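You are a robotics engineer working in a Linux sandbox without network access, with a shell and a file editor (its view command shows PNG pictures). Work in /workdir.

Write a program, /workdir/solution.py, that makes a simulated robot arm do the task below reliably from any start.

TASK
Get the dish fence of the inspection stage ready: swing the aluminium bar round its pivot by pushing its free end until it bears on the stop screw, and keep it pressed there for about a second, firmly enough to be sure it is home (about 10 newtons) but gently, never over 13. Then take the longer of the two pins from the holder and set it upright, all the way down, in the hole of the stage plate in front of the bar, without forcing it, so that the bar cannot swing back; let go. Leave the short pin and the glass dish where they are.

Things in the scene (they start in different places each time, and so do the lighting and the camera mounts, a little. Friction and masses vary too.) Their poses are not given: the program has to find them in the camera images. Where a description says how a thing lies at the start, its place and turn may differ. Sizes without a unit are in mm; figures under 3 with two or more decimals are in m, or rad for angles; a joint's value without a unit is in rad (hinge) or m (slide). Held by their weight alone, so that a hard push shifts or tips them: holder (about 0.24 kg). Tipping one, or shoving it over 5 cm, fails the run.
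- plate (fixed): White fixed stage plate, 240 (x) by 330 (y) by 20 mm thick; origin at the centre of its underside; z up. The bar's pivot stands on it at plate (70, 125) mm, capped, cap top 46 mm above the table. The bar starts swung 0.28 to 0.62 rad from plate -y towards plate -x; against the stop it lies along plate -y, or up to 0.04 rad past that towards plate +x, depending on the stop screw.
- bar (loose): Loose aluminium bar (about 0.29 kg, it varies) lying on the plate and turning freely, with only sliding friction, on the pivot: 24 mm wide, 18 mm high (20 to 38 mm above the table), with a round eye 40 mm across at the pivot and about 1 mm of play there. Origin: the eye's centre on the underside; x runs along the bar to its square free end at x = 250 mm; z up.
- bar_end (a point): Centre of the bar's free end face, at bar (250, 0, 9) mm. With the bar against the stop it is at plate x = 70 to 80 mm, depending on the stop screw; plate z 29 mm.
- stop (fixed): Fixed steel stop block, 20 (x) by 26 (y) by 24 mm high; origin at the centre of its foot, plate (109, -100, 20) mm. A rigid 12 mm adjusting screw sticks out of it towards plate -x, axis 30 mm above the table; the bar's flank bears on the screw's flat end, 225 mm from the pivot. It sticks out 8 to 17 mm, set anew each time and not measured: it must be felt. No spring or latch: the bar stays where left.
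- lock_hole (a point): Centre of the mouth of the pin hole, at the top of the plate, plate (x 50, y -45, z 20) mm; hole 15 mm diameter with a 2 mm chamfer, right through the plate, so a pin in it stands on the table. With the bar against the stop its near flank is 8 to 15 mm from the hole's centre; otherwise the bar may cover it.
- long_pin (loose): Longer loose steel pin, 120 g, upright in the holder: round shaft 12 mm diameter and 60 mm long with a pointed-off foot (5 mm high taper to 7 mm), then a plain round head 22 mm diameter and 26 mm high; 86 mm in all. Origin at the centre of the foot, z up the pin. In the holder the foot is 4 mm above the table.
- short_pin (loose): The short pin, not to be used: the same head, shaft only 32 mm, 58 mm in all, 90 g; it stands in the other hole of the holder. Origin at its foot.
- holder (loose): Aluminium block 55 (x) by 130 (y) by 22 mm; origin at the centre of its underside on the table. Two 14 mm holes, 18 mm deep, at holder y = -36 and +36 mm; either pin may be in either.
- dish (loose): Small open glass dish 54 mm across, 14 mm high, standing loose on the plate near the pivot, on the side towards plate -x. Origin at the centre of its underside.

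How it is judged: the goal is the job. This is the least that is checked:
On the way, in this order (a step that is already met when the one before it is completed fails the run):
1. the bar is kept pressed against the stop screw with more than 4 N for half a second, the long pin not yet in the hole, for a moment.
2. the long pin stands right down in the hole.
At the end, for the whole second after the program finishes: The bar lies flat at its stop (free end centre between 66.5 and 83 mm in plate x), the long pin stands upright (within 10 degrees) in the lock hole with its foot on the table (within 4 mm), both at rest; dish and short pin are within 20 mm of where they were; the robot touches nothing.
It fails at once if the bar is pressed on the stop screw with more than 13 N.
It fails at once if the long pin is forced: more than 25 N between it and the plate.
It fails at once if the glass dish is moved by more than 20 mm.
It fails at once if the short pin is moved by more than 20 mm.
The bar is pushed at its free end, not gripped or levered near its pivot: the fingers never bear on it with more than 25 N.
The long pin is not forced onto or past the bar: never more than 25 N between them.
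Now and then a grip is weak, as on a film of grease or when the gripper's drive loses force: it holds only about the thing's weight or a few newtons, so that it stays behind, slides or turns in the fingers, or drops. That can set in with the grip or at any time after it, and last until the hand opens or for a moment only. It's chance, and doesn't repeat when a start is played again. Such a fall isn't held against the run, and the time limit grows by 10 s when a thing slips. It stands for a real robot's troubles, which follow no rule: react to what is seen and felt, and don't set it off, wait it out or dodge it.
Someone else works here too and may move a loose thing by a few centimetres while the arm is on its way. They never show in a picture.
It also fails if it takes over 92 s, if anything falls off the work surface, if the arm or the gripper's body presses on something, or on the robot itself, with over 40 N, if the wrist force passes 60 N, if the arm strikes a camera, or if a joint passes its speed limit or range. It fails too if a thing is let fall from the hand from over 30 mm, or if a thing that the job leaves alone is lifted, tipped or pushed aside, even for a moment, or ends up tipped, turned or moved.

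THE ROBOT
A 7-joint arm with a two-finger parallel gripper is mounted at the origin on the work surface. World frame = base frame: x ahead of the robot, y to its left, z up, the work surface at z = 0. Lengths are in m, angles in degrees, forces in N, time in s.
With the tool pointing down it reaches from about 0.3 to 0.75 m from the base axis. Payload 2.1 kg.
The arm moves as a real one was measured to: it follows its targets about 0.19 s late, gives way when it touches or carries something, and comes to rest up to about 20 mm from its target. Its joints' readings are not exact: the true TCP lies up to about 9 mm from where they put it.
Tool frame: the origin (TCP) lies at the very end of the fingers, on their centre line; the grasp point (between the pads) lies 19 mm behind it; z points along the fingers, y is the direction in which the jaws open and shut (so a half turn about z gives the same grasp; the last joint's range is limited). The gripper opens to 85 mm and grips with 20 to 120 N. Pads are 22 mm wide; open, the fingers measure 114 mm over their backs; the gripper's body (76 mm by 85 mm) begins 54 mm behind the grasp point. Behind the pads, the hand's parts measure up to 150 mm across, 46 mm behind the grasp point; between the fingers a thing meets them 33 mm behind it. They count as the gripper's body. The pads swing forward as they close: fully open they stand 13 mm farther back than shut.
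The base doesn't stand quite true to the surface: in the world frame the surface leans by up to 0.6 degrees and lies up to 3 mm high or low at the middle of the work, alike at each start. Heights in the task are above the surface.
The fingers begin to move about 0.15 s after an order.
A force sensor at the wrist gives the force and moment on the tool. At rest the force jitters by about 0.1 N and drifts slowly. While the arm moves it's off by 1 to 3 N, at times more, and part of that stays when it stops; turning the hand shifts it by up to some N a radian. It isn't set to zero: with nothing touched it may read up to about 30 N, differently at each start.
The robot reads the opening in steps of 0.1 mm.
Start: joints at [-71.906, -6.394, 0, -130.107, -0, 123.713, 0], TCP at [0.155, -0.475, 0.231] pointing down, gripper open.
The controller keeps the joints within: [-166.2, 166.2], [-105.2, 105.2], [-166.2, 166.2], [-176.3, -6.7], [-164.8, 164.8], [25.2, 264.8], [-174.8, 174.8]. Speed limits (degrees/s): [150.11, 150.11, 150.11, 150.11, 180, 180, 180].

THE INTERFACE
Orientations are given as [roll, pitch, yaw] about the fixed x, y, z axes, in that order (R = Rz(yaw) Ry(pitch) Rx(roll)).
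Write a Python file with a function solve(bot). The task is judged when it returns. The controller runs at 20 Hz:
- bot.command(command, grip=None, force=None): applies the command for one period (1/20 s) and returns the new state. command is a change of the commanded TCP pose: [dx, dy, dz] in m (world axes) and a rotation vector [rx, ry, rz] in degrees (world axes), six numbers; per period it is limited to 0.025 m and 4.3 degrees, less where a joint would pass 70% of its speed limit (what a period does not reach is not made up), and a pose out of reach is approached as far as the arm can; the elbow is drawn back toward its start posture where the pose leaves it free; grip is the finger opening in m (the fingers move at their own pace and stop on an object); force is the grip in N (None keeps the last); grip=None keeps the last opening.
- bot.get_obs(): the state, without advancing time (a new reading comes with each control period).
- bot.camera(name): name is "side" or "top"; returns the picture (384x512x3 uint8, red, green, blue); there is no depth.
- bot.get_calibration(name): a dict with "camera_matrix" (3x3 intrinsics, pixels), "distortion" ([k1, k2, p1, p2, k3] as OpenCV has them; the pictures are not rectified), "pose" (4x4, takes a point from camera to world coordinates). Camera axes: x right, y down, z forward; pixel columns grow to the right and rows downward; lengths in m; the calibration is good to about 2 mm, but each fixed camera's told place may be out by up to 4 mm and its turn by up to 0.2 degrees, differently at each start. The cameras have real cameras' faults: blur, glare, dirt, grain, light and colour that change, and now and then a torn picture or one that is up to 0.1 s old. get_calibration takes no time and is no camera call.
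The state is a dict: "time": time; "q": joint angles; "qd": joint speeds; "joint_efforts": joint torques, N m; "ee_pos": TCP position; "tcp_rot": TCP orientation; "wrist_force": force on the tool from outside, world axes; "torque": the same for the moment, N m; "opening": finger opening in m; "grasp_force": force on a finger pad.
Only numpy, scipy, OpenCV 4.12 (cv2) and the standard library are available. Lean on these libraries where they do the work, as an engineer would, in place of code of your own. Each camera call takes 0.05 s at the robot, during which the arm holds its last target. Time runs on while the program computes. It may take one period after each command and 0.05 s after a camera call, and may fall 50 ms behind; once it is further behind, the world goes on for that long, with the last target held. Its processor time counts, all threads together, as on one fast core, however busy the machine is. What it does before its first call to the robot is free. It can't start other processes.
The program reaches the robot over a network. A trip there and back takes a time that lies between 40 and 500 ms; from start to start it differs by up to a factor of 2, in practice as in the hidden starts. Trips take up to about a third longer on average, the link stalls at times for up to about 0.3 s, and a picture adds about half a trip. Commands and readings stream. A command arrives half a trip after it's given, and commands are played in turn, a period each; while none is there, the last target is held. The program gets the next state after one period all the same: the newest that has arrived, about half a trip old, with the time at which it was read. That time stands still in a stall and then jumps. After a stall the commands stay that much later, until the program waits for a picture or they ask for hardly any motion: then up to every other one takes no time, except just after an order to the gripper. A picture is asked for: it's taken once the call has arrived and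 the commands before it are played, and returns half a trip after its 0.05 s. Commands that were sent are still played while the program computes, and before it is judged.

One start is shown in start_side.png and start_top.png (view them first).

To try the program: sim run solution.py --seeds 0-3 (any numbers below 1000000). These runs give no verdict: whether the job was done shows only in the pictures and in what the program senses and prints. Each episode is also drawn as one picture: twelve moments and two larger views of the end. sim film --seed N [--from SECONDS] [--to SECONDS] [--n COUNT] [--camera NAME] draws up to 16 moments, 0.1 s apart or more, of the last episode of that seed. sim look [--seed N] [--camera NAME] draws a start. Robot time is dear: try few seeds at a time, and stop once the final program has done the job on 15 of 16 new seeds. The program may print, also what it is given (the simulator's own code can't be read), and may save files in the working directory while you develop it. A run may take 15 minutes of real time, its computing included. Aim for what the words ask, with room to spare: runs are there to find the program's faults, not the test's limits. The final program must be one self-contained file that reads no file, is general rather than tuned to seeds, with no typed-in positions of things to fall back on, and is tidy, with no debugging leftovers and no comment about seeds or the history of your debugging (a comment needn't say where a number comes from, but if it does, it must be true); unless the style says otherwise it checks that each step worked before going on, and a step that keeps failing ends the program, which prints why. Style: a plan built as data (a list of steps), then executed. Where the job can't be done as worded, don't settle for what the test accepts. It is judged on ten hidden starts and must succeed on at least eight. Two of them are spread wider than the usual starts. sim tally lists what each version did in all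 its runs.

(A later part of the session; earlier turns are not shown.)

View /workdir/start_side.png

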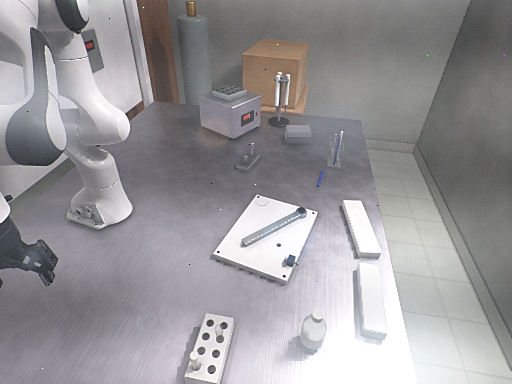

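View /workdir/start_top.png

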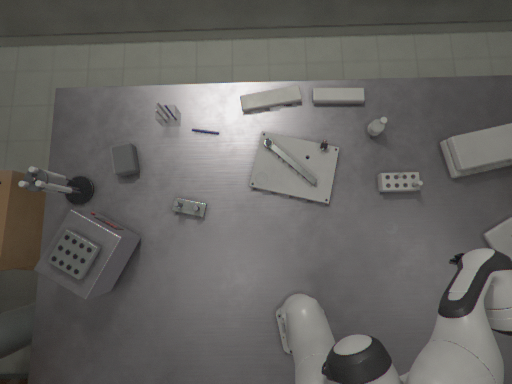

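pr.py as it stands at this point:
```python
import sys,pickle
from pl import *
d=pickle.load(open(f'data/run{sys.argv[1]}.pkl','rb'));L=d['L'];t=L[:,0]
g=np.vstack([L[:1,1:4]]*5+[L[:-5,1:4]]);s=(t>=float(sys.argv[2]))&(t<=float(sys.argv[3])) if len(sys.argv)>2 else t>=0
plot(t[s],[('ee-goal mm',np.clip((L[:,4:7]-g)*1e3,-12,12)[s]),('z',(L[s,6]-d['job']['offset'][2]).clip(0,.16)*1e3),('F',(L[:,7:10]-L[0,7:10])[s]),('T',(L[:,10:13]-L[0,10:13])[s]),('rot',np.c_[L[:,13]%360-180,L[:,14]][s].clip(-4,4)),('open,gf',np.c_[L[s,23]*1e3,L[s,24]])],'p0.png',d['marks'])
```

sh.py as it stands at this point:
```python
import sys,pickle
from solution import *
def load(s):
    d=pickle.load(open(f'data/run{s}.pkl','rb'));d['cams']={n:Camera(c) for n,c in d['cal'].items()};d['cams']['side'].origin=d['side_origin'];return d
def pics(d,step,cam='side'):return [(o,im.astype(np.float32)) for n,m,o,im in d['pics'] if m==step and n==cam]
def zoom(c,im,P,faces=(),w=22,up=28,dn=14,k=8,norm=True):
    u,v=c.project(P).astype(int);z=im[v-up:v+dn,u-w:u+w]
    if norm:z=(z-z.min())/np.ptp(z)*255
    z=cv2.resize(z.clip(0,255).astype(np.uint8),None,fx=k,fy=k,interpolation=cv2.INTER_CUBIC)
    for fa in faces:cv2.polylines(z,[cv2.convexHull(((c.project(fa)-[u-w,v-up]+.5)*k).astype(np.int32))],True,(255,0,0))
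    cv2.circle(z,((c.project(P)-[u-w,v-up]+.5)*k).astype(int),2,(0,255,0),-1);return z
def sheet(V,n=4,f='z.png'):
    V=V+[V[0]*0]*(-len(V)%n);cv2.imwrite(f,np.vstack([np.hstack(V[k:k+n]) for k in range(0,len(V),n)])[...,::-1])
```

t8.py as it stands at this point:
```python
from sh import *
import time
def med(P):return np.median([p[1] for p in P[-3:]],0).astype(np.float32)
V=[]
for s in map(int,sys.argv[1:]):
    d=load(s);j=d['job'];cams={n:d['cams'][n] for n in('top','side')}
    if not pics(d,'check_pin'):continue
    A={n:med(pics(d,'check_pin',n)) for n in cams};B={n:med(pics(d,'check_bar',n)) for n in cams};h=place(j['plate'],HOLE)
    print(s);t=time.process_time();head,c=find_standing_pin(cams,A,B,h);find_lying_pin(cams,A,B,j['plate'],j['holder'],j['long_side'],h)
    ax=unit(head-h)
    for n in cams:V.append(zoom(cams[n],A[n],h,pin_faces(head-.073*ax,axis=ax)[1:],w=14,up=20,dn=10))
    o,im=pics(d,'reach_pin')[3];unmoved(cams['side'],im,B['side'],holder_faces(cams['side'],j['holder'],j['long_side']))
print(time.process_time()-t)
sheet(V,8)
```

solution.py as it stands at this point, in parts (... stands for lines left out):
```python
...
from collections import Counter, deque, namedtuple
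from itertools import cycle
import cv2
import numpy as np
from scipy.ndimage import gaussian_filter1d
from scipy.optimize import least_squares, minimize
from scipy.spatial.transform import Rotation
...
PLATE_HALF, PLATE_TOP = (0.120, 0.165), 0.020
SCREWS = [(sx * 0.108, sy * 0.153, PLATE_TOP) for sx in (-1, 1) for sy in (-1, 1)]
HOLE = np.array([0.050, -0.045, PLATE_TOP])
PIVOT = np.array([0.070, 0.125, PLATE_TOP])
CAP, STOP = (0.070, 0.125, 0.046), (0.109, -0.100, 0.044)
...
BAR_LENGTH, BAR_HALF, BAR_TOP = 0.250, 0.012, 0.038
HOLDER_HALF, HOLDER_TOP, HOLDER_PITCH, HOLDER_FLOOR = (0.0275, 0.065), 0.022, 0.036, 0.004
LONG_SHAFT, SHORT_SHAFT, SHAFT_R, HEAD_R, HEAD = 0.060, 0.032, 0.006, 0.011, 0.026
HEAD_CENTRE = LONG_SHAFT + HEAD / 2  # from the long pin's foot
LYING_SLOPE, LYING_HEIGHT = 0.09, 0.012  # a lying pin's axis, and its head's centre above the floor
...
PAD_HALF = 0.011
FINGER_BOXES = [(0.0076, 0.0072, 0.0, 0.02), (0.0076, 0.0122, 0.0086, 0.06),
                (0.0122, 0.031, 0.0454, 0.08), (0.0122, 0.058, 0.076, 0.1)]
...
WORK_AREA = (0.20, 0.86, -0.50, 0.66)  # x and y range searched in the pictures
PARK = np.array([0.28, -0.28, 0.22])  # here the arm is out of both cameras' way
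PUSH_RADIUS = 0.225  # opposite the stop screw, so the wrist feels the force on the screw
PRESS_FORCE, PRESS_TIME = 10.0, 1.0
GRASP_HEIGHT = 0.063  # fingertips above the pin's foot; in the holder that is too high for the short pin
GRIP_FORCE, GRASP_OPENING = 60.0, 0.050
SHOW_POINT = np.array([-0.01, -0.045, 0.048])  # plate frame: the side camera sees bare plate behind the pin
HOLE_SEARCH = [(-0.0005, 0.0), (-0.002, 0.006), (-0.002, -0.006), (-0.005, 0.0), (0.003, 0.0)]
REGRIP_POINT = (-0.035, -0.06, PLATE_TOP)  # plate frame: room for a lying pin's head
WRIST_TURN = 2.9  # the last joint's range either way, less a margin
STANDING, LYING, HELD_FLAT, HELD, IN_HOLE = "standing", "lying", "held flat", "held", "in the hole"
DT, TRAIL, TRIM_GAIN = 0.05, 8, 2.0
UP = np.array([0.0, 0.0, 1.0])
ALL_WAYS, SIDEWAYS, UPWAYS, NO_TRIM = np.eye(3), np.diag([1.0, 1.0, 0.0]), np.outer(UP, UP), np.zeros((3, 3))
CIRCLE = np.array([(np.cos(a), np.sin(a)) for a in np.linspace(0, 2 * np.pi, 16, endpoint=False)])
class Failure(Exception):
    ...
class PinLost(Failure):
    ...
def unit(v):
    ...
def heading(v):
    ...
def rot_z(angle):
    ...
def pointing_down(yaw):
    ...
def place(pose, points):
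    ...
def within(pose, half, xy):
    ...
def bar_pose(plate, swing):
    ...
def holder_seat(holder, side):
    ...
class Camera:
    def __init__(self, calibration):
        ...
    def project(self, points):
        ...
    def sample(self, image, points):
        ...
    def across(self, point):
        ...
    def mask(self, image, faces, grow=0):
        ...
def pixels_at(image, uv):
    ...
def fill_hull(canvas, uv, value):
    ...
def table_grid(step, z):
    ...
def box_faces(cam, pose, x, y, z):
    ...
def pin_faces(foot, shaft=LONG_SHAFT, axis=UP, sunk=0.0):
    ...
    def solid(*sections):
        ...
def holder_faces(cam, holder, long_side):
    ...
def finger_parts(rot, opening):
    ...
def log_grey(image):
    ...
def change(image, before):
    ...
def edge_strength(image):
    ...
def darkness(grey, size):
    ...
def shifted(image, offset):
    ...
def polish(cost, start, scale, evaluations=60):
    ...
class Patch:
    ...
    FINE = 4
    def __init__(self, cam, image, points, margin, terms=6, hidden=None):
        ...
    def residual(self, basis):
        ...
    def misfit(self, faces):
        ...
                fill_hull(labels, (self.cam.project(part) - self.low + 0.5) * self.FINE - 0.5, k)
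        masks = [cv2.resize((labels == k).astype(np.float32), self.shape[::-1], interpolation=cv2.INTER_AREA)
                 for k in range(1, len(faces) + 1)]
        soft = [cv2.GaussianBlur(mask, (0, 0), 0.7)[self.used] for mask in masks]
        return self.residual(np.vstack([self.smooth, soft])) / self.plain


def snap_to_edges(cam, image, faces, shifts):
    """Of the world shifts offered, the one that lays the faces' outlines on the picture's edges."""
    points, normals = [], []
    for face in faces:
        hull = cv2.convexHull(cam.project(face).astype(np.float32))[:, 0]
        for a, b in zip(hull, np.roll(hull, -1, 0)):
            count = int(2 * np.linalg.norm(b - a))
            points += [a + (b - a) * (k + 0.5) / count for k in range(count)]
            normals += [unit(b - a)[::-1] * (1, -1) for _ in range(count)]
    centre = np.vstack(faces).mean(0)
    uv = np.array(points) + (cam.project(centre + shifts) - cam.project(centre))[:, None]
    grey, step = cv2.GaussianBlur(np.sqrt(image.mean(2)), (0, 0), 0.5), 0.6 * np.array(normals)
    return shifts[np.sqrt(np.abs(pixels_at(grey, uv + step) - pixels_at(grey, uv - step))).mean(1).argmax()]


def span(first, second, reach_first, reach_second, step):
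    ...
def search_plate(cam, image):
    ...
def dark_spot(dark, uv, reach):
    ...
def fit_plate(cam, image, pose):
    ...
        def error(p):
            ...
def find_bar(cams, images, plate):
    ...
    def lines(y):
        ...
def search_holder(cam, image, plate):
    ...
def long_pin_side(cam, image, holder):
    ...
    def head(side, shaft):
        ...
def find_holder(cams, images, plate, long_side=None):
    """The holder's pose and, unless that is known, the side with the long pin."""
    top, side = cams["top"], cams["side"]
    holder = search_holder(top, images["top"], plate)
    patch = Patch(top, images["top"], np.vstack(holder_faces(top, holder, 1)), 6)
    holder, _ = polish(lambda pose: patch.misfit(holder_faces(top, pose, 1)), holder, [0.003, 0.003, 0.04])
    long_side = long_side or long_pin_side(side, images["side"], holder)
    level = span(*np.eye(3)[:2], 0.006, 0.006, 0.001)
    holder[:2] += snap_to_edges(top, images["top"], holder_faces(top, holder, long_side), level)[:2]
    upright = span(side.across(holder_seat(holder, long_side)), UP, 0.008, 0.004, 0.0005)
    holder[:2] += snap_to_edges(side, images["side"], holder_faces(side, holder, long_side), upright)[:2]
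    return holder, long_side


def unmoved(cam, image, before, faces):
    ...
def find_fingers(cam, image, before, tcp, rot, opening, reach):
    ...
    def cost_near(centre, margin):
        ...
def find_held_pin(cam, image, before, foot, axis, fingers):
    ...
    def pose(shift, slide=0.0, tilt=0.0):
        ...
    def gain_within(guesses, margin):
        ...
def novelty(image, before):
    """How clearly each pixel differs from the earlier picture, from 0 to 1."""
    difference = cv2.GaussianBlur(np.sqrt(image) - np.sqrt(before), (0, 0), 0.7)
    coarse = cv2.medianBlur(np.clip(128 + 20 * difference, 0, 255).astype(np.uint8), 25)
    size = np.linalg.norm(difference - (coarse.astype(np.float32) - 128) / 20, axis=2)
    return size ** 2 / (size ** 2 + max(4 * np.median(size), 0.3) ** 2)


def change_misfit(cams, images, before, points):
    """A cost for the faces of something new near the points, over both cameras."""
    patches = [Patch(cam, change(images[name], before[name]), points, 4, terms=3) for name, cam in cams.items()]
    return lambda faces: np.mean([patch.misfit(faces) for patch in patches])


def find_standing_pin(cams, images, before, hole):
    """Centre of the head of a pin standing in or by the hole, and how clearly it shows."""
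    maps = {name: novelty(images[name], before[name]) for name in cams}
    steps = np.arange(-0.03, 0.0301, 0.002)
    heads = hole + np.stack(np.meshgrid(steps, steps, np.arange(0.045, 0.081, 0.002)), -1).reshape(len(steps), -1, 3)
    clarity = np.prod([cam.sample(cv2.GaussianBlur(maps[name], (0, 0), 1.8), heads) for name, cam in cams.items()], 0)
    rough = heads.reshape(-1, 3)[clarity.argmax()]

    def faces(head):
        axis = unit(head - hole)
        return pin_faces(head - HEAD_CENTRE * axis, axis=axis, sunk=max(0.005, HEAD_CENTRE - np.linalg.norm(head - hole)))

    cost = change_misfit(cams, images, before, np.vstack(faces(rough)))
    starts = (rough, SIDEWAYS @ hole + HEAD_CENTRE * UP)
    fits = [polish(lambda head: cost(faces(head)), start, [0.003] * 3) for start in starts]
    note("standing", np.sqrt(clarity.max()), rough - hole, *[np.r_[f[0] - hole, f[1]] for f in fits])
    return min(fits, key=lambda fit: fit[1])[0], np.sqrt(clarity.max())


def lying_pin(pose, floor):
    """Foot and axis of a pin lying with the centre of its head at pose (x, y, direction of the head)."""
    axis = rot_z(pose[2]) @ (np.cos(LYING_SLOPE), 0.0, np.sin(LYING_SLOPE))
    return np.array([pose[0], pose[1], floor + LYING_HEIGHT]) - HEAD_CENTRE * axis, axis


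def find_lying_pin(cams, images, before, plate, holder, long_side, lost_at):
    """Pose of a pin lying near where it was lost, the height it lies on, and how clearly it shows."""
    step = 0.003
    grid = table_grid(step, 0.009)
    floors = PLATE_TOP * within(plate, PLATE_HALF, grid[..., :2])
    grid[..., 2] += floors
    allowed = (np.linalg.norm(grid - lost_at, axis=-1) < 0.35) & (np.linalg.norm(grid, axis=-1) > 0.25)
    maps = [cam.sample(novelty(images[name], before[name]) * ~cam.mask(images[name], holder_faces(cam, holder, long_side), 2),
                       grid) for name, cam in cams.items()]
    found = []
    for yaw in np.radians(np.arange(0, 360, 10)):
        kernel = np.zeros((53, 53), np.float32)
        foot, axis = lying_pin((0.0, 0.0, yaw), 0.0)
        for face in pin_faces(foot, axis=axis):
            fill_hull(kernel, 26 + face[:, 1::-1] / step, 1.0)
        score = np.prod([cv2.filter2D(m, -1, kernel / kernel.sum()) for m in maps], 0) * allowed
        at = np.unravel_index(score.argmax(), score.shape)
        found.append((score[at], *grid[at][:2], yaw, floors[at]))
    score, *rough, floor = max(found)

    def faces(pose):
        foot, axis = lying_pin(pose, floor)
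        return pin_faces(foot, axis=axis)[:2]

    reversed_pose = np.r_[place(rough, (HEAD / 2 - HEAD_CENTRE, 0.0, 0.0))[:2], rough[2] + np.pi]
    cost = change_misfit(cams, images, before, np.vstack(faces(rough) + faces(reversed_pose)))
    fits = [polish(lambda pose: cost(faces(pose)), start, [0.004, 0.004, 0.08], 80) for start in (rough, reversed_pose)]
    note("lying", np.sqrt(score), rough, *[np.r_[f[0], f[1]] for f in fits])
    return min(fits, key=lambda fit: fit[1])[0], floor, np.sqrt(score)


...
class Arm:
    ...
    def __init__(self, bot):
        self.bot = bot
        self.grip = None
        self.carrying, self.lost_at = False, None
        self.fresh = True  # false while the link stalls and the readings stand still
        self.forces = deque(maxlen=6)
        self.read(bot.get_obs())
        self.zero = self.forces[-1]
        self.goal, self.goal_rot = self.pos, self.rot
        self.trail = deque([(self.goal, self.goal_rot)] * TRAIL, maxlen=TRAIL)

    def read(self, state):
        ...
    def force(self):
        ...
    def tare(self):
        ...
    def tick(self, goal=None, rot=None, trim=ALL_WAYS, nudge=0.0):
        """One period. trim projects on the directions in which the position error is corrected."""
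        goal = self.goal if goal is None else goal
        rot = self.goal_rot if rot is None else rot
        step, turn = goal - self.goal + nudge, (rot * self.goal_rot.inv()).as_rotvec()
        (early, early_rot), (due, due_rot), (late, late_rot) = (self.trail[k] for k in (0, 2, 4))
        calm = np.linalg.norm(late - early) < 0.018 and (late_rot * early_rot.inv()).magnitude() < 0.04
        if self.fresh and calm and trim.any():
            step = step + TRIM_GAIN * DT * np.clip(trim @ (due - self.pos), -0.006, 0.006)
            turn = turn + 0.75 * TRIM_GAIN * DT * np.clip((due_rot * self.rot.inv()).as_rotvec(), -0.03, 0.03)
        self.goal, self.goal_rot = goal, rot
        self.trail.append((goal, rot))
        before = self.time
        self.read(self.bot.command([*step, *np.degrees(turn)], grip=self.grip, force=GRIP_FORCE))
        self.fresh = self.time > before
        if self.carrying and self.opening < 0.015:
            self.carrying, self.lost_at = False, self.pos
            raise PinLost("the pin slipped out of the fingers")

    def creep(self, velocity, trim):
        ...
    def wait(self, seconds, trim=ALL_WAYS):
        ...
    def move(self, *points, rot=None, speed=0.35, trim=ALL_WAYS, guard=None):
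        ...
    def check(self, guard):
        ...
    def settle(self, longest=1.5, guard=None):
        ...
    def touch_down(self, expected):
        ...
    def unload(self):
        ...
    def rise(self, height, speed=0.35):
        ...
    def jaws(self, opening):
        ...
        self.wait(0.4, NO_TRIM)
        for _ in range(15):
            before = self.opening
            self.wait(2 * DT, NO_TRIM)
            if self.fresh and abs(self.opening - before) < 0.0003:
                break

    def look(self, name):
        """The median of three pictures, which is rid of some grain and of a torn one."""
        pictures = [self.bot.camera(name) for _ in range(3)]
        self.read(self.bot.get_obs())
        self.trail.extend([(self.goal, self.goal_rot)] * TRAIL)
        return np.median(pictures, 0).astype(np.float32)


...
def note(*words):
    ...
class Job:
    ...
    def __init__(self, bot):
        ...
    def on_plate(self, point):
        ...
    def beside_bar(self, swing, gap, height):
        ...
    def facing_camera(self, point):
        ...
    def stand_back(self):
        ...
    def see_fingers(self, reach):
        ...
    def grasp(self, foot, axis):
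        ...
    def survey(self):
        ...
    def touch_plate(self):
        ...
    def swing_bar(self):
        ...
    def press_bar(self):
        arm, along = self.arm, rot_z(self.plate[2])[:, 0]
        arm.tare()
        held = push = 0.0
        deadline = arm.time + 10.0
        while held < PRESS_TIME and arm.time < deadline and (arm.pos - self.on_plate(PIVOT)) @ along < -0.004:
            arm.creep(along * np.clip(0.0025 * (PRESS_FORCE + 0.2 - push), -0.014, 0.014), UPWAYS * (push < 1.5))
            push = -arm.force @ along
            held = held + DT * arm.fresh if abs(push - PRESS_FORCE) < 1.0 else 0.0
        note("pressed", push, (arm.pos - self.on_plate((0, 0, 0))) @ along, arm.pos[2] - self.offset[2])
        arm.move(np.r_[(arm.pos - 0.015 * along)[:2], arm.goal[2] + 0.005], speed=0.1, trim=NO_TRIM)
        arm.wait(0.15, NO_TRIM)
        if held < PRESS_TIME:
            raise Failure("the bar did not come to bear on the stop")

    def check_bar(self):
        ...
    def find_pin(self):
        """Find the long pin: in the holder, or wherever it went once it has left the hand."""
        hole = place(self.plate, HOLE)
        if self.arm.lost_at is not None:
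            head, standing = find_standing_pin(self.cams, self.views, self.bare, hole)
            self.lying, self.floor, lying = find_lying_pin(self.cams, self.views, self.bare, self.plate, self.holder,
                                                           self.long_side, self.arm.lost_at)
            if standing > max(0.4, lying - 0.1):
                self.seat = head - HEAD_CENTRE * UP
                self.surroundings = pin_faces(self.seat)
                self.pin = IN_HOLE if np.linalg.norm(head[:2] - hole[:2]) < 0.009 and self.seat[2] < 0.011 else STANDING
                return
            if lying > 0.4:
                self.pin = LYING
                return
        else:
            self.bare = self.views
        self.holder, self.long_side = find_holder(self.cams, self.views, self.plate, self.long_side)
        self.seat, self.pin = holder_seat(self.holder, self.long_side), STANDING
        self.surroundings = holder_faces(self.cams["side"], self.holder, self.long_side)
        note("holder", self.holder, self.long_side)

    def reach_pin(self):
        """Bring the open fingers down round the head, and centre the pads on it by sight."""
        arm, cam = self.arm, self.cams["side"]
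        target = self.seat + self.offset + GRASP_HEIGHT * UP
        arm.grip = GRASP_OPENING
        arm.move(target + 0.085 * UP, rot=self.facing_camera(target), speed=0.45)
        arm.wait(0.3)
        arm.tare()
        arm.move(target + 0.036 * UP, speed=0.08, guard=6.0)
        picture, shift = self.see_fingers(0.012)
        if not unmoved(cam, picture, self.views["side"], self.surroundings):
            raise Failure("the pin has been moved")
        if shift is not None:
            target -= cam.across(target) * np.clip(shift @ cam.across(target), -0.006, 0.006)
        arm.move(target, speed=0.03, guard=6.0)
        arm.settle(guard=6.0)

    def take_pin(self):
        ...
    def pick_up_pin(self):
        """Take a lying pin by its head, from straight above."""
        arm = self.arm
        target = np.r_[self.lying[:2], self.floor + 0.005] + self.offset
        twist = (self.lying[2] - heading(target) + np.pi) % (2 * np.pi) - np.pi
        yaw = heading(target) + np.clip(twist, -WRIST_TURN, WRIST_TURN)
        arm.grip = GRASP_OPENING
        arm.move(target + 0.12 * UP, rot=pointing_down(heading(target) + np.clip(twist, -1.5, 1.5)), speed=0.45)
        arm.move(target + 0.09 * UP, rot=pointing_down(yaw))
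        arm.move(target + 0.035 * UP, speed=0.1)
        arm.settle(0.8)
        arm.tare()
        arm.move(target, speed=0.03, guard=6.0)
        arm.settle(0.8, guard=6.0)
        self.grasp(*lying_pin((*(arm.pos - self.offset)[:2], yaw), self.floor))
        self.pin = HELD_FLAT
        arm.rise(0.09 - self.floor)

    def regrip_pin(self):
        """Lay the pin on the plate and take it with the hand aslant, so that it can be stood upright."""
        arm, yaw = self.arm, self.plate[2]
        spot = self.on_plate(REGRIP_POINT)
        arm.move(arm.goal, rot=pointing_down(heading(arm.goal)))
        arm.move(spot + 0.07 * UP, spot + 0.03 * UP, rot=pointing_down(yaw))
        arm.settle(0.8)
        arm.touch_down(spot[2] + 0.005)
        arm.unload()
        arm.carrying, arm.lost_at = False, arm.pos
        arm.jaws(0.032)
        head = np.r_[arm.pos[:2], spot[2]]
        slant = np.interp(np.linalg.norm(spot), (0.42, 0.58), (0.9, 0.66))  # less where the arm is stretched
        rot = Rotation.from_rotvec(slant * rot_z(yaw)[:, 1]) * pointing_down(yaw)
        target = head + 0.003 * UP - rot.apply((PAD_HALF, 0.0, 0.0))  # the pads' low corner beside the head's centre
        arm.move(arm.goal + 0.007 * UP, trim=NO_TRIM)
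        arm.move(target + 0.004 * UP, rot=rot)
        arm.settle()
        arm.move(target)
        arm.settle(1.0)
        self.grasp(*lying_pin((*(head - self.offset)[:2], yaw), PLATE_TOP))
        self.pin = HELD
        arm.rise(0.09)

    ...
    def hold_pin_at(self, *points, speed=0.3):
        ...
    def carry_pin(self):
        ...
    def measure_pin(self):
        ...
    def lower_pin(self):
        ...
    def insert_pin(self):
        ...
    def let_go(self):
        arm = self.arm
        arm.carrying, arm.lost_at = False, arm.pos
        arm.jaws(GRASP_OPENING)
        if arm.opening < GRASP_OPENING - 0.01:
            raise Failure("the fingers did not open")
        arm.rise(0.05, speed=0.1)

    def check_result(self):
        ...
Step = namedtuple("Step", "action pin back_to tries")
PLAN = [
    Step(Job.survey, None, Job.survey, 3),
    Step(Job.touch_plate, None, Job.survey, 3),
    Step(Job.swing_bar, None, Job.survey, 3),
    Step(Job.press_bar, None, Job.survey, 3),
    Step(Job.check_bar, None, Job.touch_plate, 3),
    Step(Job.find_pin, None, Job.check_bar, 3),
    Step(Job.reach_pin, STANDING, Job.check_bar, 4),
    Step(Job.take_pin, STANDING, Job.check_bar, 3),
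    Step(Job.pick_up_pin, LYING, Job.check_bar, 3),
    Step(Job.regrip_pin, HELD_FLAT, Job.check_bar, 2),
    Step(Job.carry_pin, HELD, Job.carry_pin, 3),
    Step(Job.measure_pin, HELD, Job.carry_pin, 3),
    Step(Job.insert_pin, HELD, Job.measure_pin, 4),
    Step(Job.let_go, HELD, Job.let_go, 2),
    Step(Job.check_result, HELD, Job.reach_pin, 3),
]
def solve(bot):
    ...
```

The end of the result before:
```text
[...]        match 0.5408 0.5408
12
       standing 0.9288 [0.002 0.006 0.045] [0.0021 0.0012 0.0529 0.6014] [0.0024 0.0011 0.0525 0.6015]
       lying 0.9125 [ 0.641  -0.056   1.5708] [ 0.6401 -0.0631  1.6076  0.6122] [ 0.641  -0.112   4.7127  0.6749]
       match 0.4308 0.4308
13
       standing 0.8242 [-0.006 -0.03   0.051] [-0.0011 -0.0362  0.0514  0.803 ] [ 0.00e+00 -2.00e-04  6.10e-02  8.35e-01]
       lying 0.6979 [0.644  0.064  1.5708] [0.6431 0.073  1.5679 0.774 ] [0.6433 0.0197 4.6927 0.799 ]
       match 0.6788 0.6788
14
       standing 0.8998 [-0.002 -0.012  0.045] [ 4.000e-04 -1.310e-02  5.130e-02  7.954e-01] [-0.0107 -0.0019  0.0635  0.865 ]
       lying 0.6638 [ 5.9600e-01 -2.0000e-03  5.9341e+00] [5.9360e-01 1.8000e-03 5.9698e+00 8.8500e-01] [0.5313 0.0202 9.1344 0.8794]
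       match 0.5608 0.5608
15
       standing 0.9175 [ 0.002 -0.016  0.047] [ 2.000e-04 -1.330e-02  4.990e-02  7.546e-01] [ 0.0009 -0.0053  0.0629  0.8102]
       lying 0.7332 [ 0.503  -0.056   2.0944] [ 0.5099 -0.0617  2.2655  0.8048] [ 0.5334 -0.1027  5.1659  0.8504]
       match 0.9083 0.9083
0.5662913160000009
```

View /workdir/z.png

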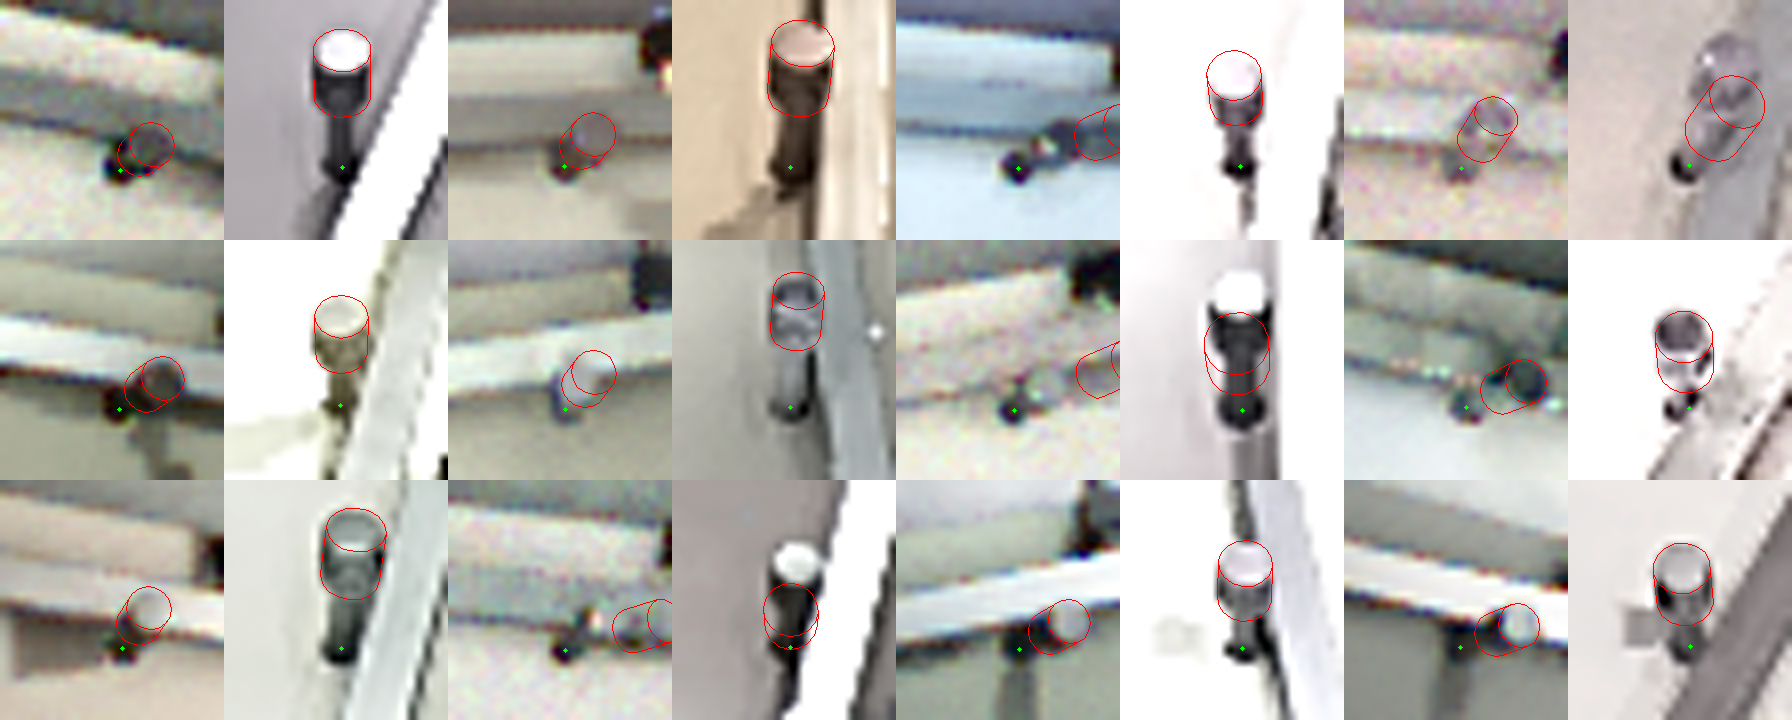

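```bash
cd /workdir; python3 pr.py 14 39 48; sim film --seed 14 --from 44.3 --to 47.3 --n 16 --camera side;  python3 -c "
from sh import *
np.set_printoptions(precision=2,suppress=True,linewidth=200)
for s in (2,3,5,7,8,9,11,12,13,14,15):
    d=load(s);L=d['L'];m=dict(d['marks']);i=np.searchsorted(L[:,0],m['let_go']);k=np.where(L[i:,23]>.022)[0][0]+i;z=L[np.searchsorted(L[:,0],m['insert_pin'])+40,7:13]
    print(s,L[k-2,7:13]-z,(L[k-2,13]%360-180).round(2),L[k-2,14].round(2),(L[k+8,4:7]-L[k-2,4:7])*1e3,L[k-2:k+5,23]*1e3,L[k-2:k+3,24])
"
```

View /workdir/p0.png

```text
picture: /workdir/pics/part_0_14.png
2 [ 0.28  0.01  0.89 -0.03 -0.04  0.02] -0.11 -0.15 [-0.46  0.37  0.45] [19.95 19.95 24.71 30.86 39.56 46.98 49.88] [58.81 58.81  0.    0.    0.  ]
3 [-0.03  0.11  1.45 -0.   -0.06 -0.01] -0.11 -0.33 [-1.06  0.42 -0.79] [19.95 19.95 22.39 29.58 37.   44.43 49.65] [58.95 58.95  0.11  0.    0.  ]
5 [ 0.31  0.11  1.19  0.02 -0.03 -0.01] -0.01 -0.27 [-0.14 -0.01  0.52] [20.07 20.65 27.14 34.57 41.99 48.95 50.  ] [58.15 40.93  0.    0.    0.  ]
7 [-0.35  0.01  1.08  0.03  0.06  0.01] 0.06 -0.3 [-0.33 -0.27 -0.28] [20.07 20.07 23.55 30.86 38.28 45.7  49.88] [58.64 58.64  0.    0.    0.  ]
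8 [ 0.13  0.18  1.11  0.    0.07 -0.01] -0.12 0.52 [0.22 0.03 0.32] [19.6  19.6  23.2  30.51 37.93 45.36 49.76] [61.02 61.02  0.    0.    0.  ]
9 [ 0.08  0.05  0.93 -0.   -0.07 -0.01] -0.11 -0.12 [-0.71  0.22 -0.1 ] [19.95 19.95 27.03 34.45 41.88 48.14 50.  ] [58.82 58.82  0.    0.    0.  ]
11 [ 0.04  0.02  1.19 -0.07 -0.04 -0.  ] 0.11 -0.38 [-0.58  0.82 -0.36] [19.95 19.95 24.71 32.02 39.44 46.98 49.88] [58.23 58.23  0.    0.    0.  ]
12 [ 0.05  0.01  1.58  0.02 -0.1  -0.  ] -0.04 -0.26 [-0.96 -0.04 -0.59] [19.95 19.95 22.39 29.58 37.   44.43 49.65] [58.99 58.99  0.07  0.    0.  ]
13 [ 0.56  0.18  0.28  0.05 -0.03 -0.01] 0.04 -0.15 [ 0.59 -0.3   2.23] [19.95 21.46 28.42 37.   44.43 49.42 50.  ] [58.45 18.27  0.    0.    0.  ]
14 [-0.4   0.36  0.9   0.08  0.2  -0.03] -0.02 -0.29 [ 0.53 -0.55  1.19] [20.07 20.07 24.82 32.13 39.56 46.98 49.88] [58.29 58.28  0.    0.    0.  ]
15 [-0.01 -0.23  1.27  0.02  0.1  -0.01] -0.09 -0.41 [-0.01 -0.08  0.27] [19.95 19.95 24.71 32.02 39.44 46.86 49.88] [58.56 58.54  0.    0.    0.  ]
```

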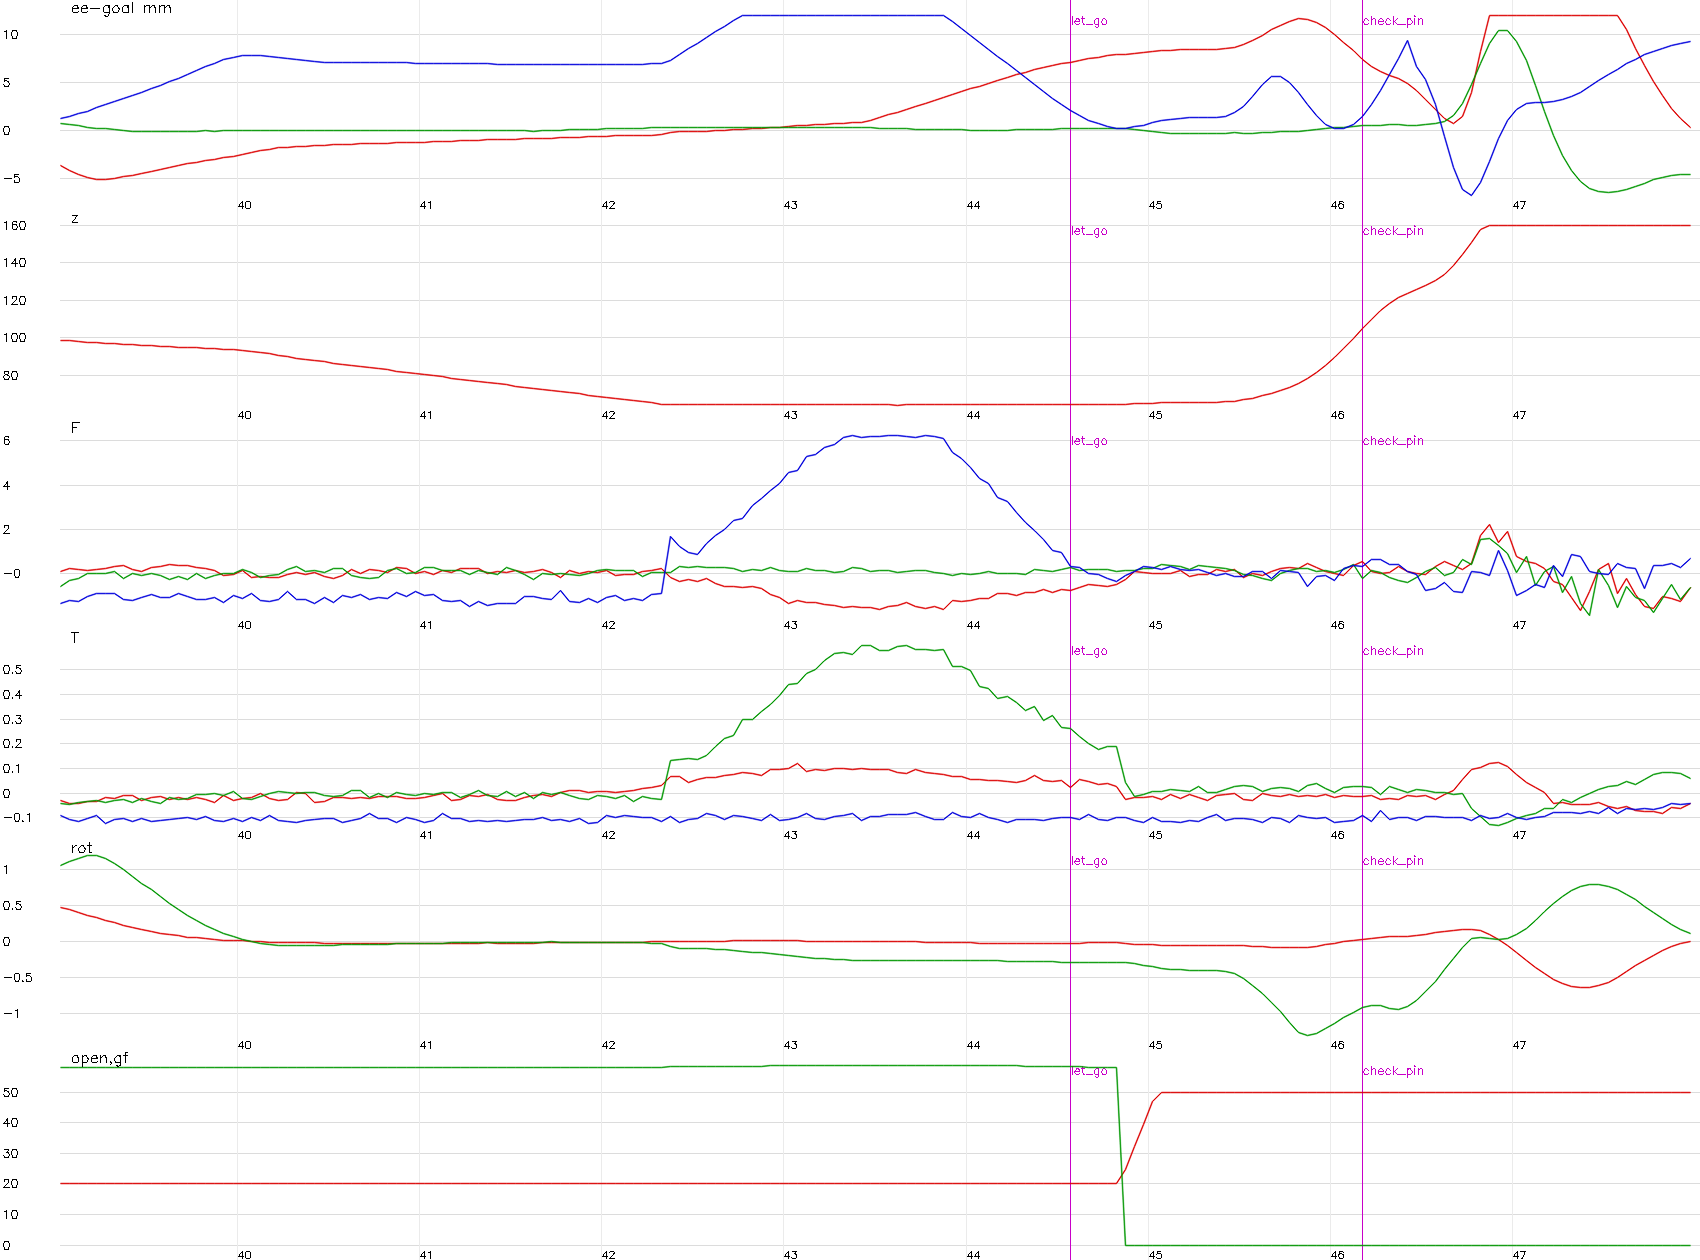

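```bash
cd /workdir; python3 - <<'E'
s=open('solution.py').read()
s=s.replace('''def snap_to_edges(cam, image, faces, shifts):
    """Of the world shifts offered, the one that lays the faces' outlines on the picture's edges."""''','''def edge_support(cam, image, faces, shifts):
    """For each of the world shifts, how well the faces' outlines lie on edges in the picture."""''')
s=s.replace("    return shifts[np.sqrt(np.abs(pixels_at(grey, uv + step) - pixels_at(grey, uv - step))).mean(1).argmax()]","    return np.sqrt(np.abs(pixels_at(grey, uv + step) - pixels_at(grey, uv - step))).mean(1)")
s=s.replace('''    holder[:2] += snap_to_edges(top, images["top"], holder_faces(top, holder, long_side), level)[:2]
''','').replace('''    holder[:2] += snap_to_edges(side, images["side"], holder_faces(side, holder, long_side), upright)[:2]
''','''    for name, shifts in (("top", level), ("side", upright)):
        support = edge_support(cams[name], images[name], holder_faces(cams[name], holder, long_side), shifts)
        holder[:2] += shifts[support.argmax(), :2]
''')
a=s.index("def find_standing_pin");b=s.index("def lying_pin")
s=s[:a]+'''def find_standing_pin(cams, images, before, hole):
    """Where the head of a pin in or by the hole is, from its proper place, and how clearly it shows."""
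    head = pin_faces(SIDEWAYS @ hole)[1:]
    shifts = np.vstack([span(*np.eye(3)[:2], 0.021, 0.021, 0.001) + lift * UP for lift in (0.0, 0.018)])
    support = np.prod([edge_support(cam, change(images[name], before[name]), head, shifts)
                       for name, cam in cams.items()], 0)
    shift = shifts[(support * np.where(shifts[:, 2] > 0, 0.85, 1.0)).argmax()]
    pin = pin_faces(SIDEWAYS @ hole + shift, sunk=PLATE_TOP)
    clarity = [novelty(images[name], before[name])[cam.mask(images[name], pin)].mean() for name, cam in cams.items()]
    note("standing", shift, clarity, support[shifts[:, 2] > 0].max() / support[shifts[:, 2] == 0].max())
    return shift, np.sqrt(np.prod(clarity))


'''+s[b:]
a=s.index("def change_misfit");b=s.index("def find_standing_pin");s=s[:a]+s[b:]
s=s.replace('''    cost = change_misfit(cams, images, before, np.vstack(faces(rough) + faces(reversed_pose)))
    fits = [polish(lambda pose: cost(faces(pose)), start, [0.004, 0.004, 0.08], 80) for start in (rough, reversed_pose)]
''','''    points = np.vstack(faces(rough) + faces(reversed_pose))
    patches = [Patch(cam, change(images[name], before[name]), points, 4, terms=3) for name, cam in cams.items()]
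    fits = [polish(lambda pose: sum(patch.misfit(faces(pose)) for patch in patches), start, [0.004, 0.004, 0.08], 80)
            for start in (rough, reversed_pose)]
''')
s=s.replace("head, standing = find_standing_pin","shift, standing = find_standing_pin").replace("self.seat = head - HEAD_CENTRE * UP","self.seat = SIDEWAYS @ hole + shift").replace("np.linalg.norm(head[:2] - hole[:2]) < 0.009 and self.seat[2] < 0.011","np.linalg.norm(shift) < 0.0085")
s=s.replace("force=GRIP_FORCE))","force=self.grip_force))").replace("        self.grip = None\n","        self.grip, self.grip_force = None, GRIP_FORCE\n")
s=s.replace('''    def look(self, name):''','''    def release(self, opening):
        """Ease the grip off and open slowly at first: a sudden opening flicks the pin over."""
        self.carrying, self.lost_at, self.grip_force = False, self.pos, 20.0
        self.wait(0.3, NO_TRIM)
        widths = self.opening + np.r_[np.linspace(0.0, 0.0035, 20), np.full(6, 0.0035), np.linspace(0.004, 0.008, 8)]
        for self.grip in widths:
            self.tick(trim=NO_TRIM)
        self.grip_force = GRIP_FORCE
        self.jaws(opening)

    def look(self, name):''')
s=s.replace('''        arm.carrying, arm.lost_at = False, arm.pos
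        arm.jaws(0.032)''','''        arm.release(0.032)''').replace('''        arm.carrying, arm.lost_at = False, arm.pos
        arm.jaws(GRASP_OPENING)''','''        arm.release(GRASP_OPENING)''')
# the holder is checked from the higher stop, where the fingers do not hide it
s=s.replace('''        arm.tare()
        arm.move(target + 0.036 * UP, speed=0.08, guard=6.0)
        picture, shift = self.see_fingers(0.012)
        if not unmoved(cam, picture, self.views["side"], self.surroundings):
            raise Failure("the pin has been moved")
''','''        if not unmoved(cam, arm.look("side"), self.views["side"], self.surroundings):
            raise Failure("the pin has been moved")
        arm.tare()
        arm.move(target + 0.036 * UP, speed=0.08, guard=6.0)
        _, shift = self.see_fingers(0.012)
''').replace("target + 0.085 * UP","target + 0.09 * UP")
open('solution.py','w').write(s)
t=open('t8.py').read().replace("head,c=find_standing_pin(cams,A,B,h);find_lying_pin(cams,A,B,j['plate'],j['holder'],j['long_side'],h)","sh,c=find_standing_pin(cams,A,B,h);head=sh+[*h[:2],.073]").replace("check_pin'","check_pin' if pics(d,'check_pin') else 'check_result'").replace("    o,im=pics(d,'reach_pin')[3]","    #").replace("print(s);","print(s,end='');").replace("print(time.process_time()-t)\n","")
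open('t8.py','w').write(t)
E
python3 t8.py 2 3 5 6 7 8 9 11 12 13 14 15
```

View /workdir/z.png

```text
2       standing [-0.001  0.     0.   ] [0.7421 0.9538] 0.5438
3       standing [0.001 0.    0.   ] [0.7315 0.9364] 0.5818
5       standing [ 0.    -0.017  0.   ] [0.9746 0.7806] 0.3522
6       standing [ 0.012 -0.001  0.   ] [0.7246 0.7946] 0.5959
7       standing [-0.002 -0.015  0.   ] [0.8938 0.9118] 0.4833
8       standing [-0.002 -0.001  0.   ] [0.7944 0.8569] 0.5743
9       standing [-0.001  0.     0.   ] [0.6747 0.8779] 0.6891
11       standing [ 0.003 -0.019  0.   ] [0.7869 0.7374] 0.3797
12       standing [0.001 0.    0.   ] [0.8215 0.9811] 0.4555
13       standing [ 0.    -0.018  0.   ] [0.6133 0.9188] 0.46
14       standing [-0.001 -0.018  0.   ] [0.8451 0.7719] 0.5293
15       standing [ 0.001 -0.016  0.   ] [0.8355 0.8988] 0.4135
```

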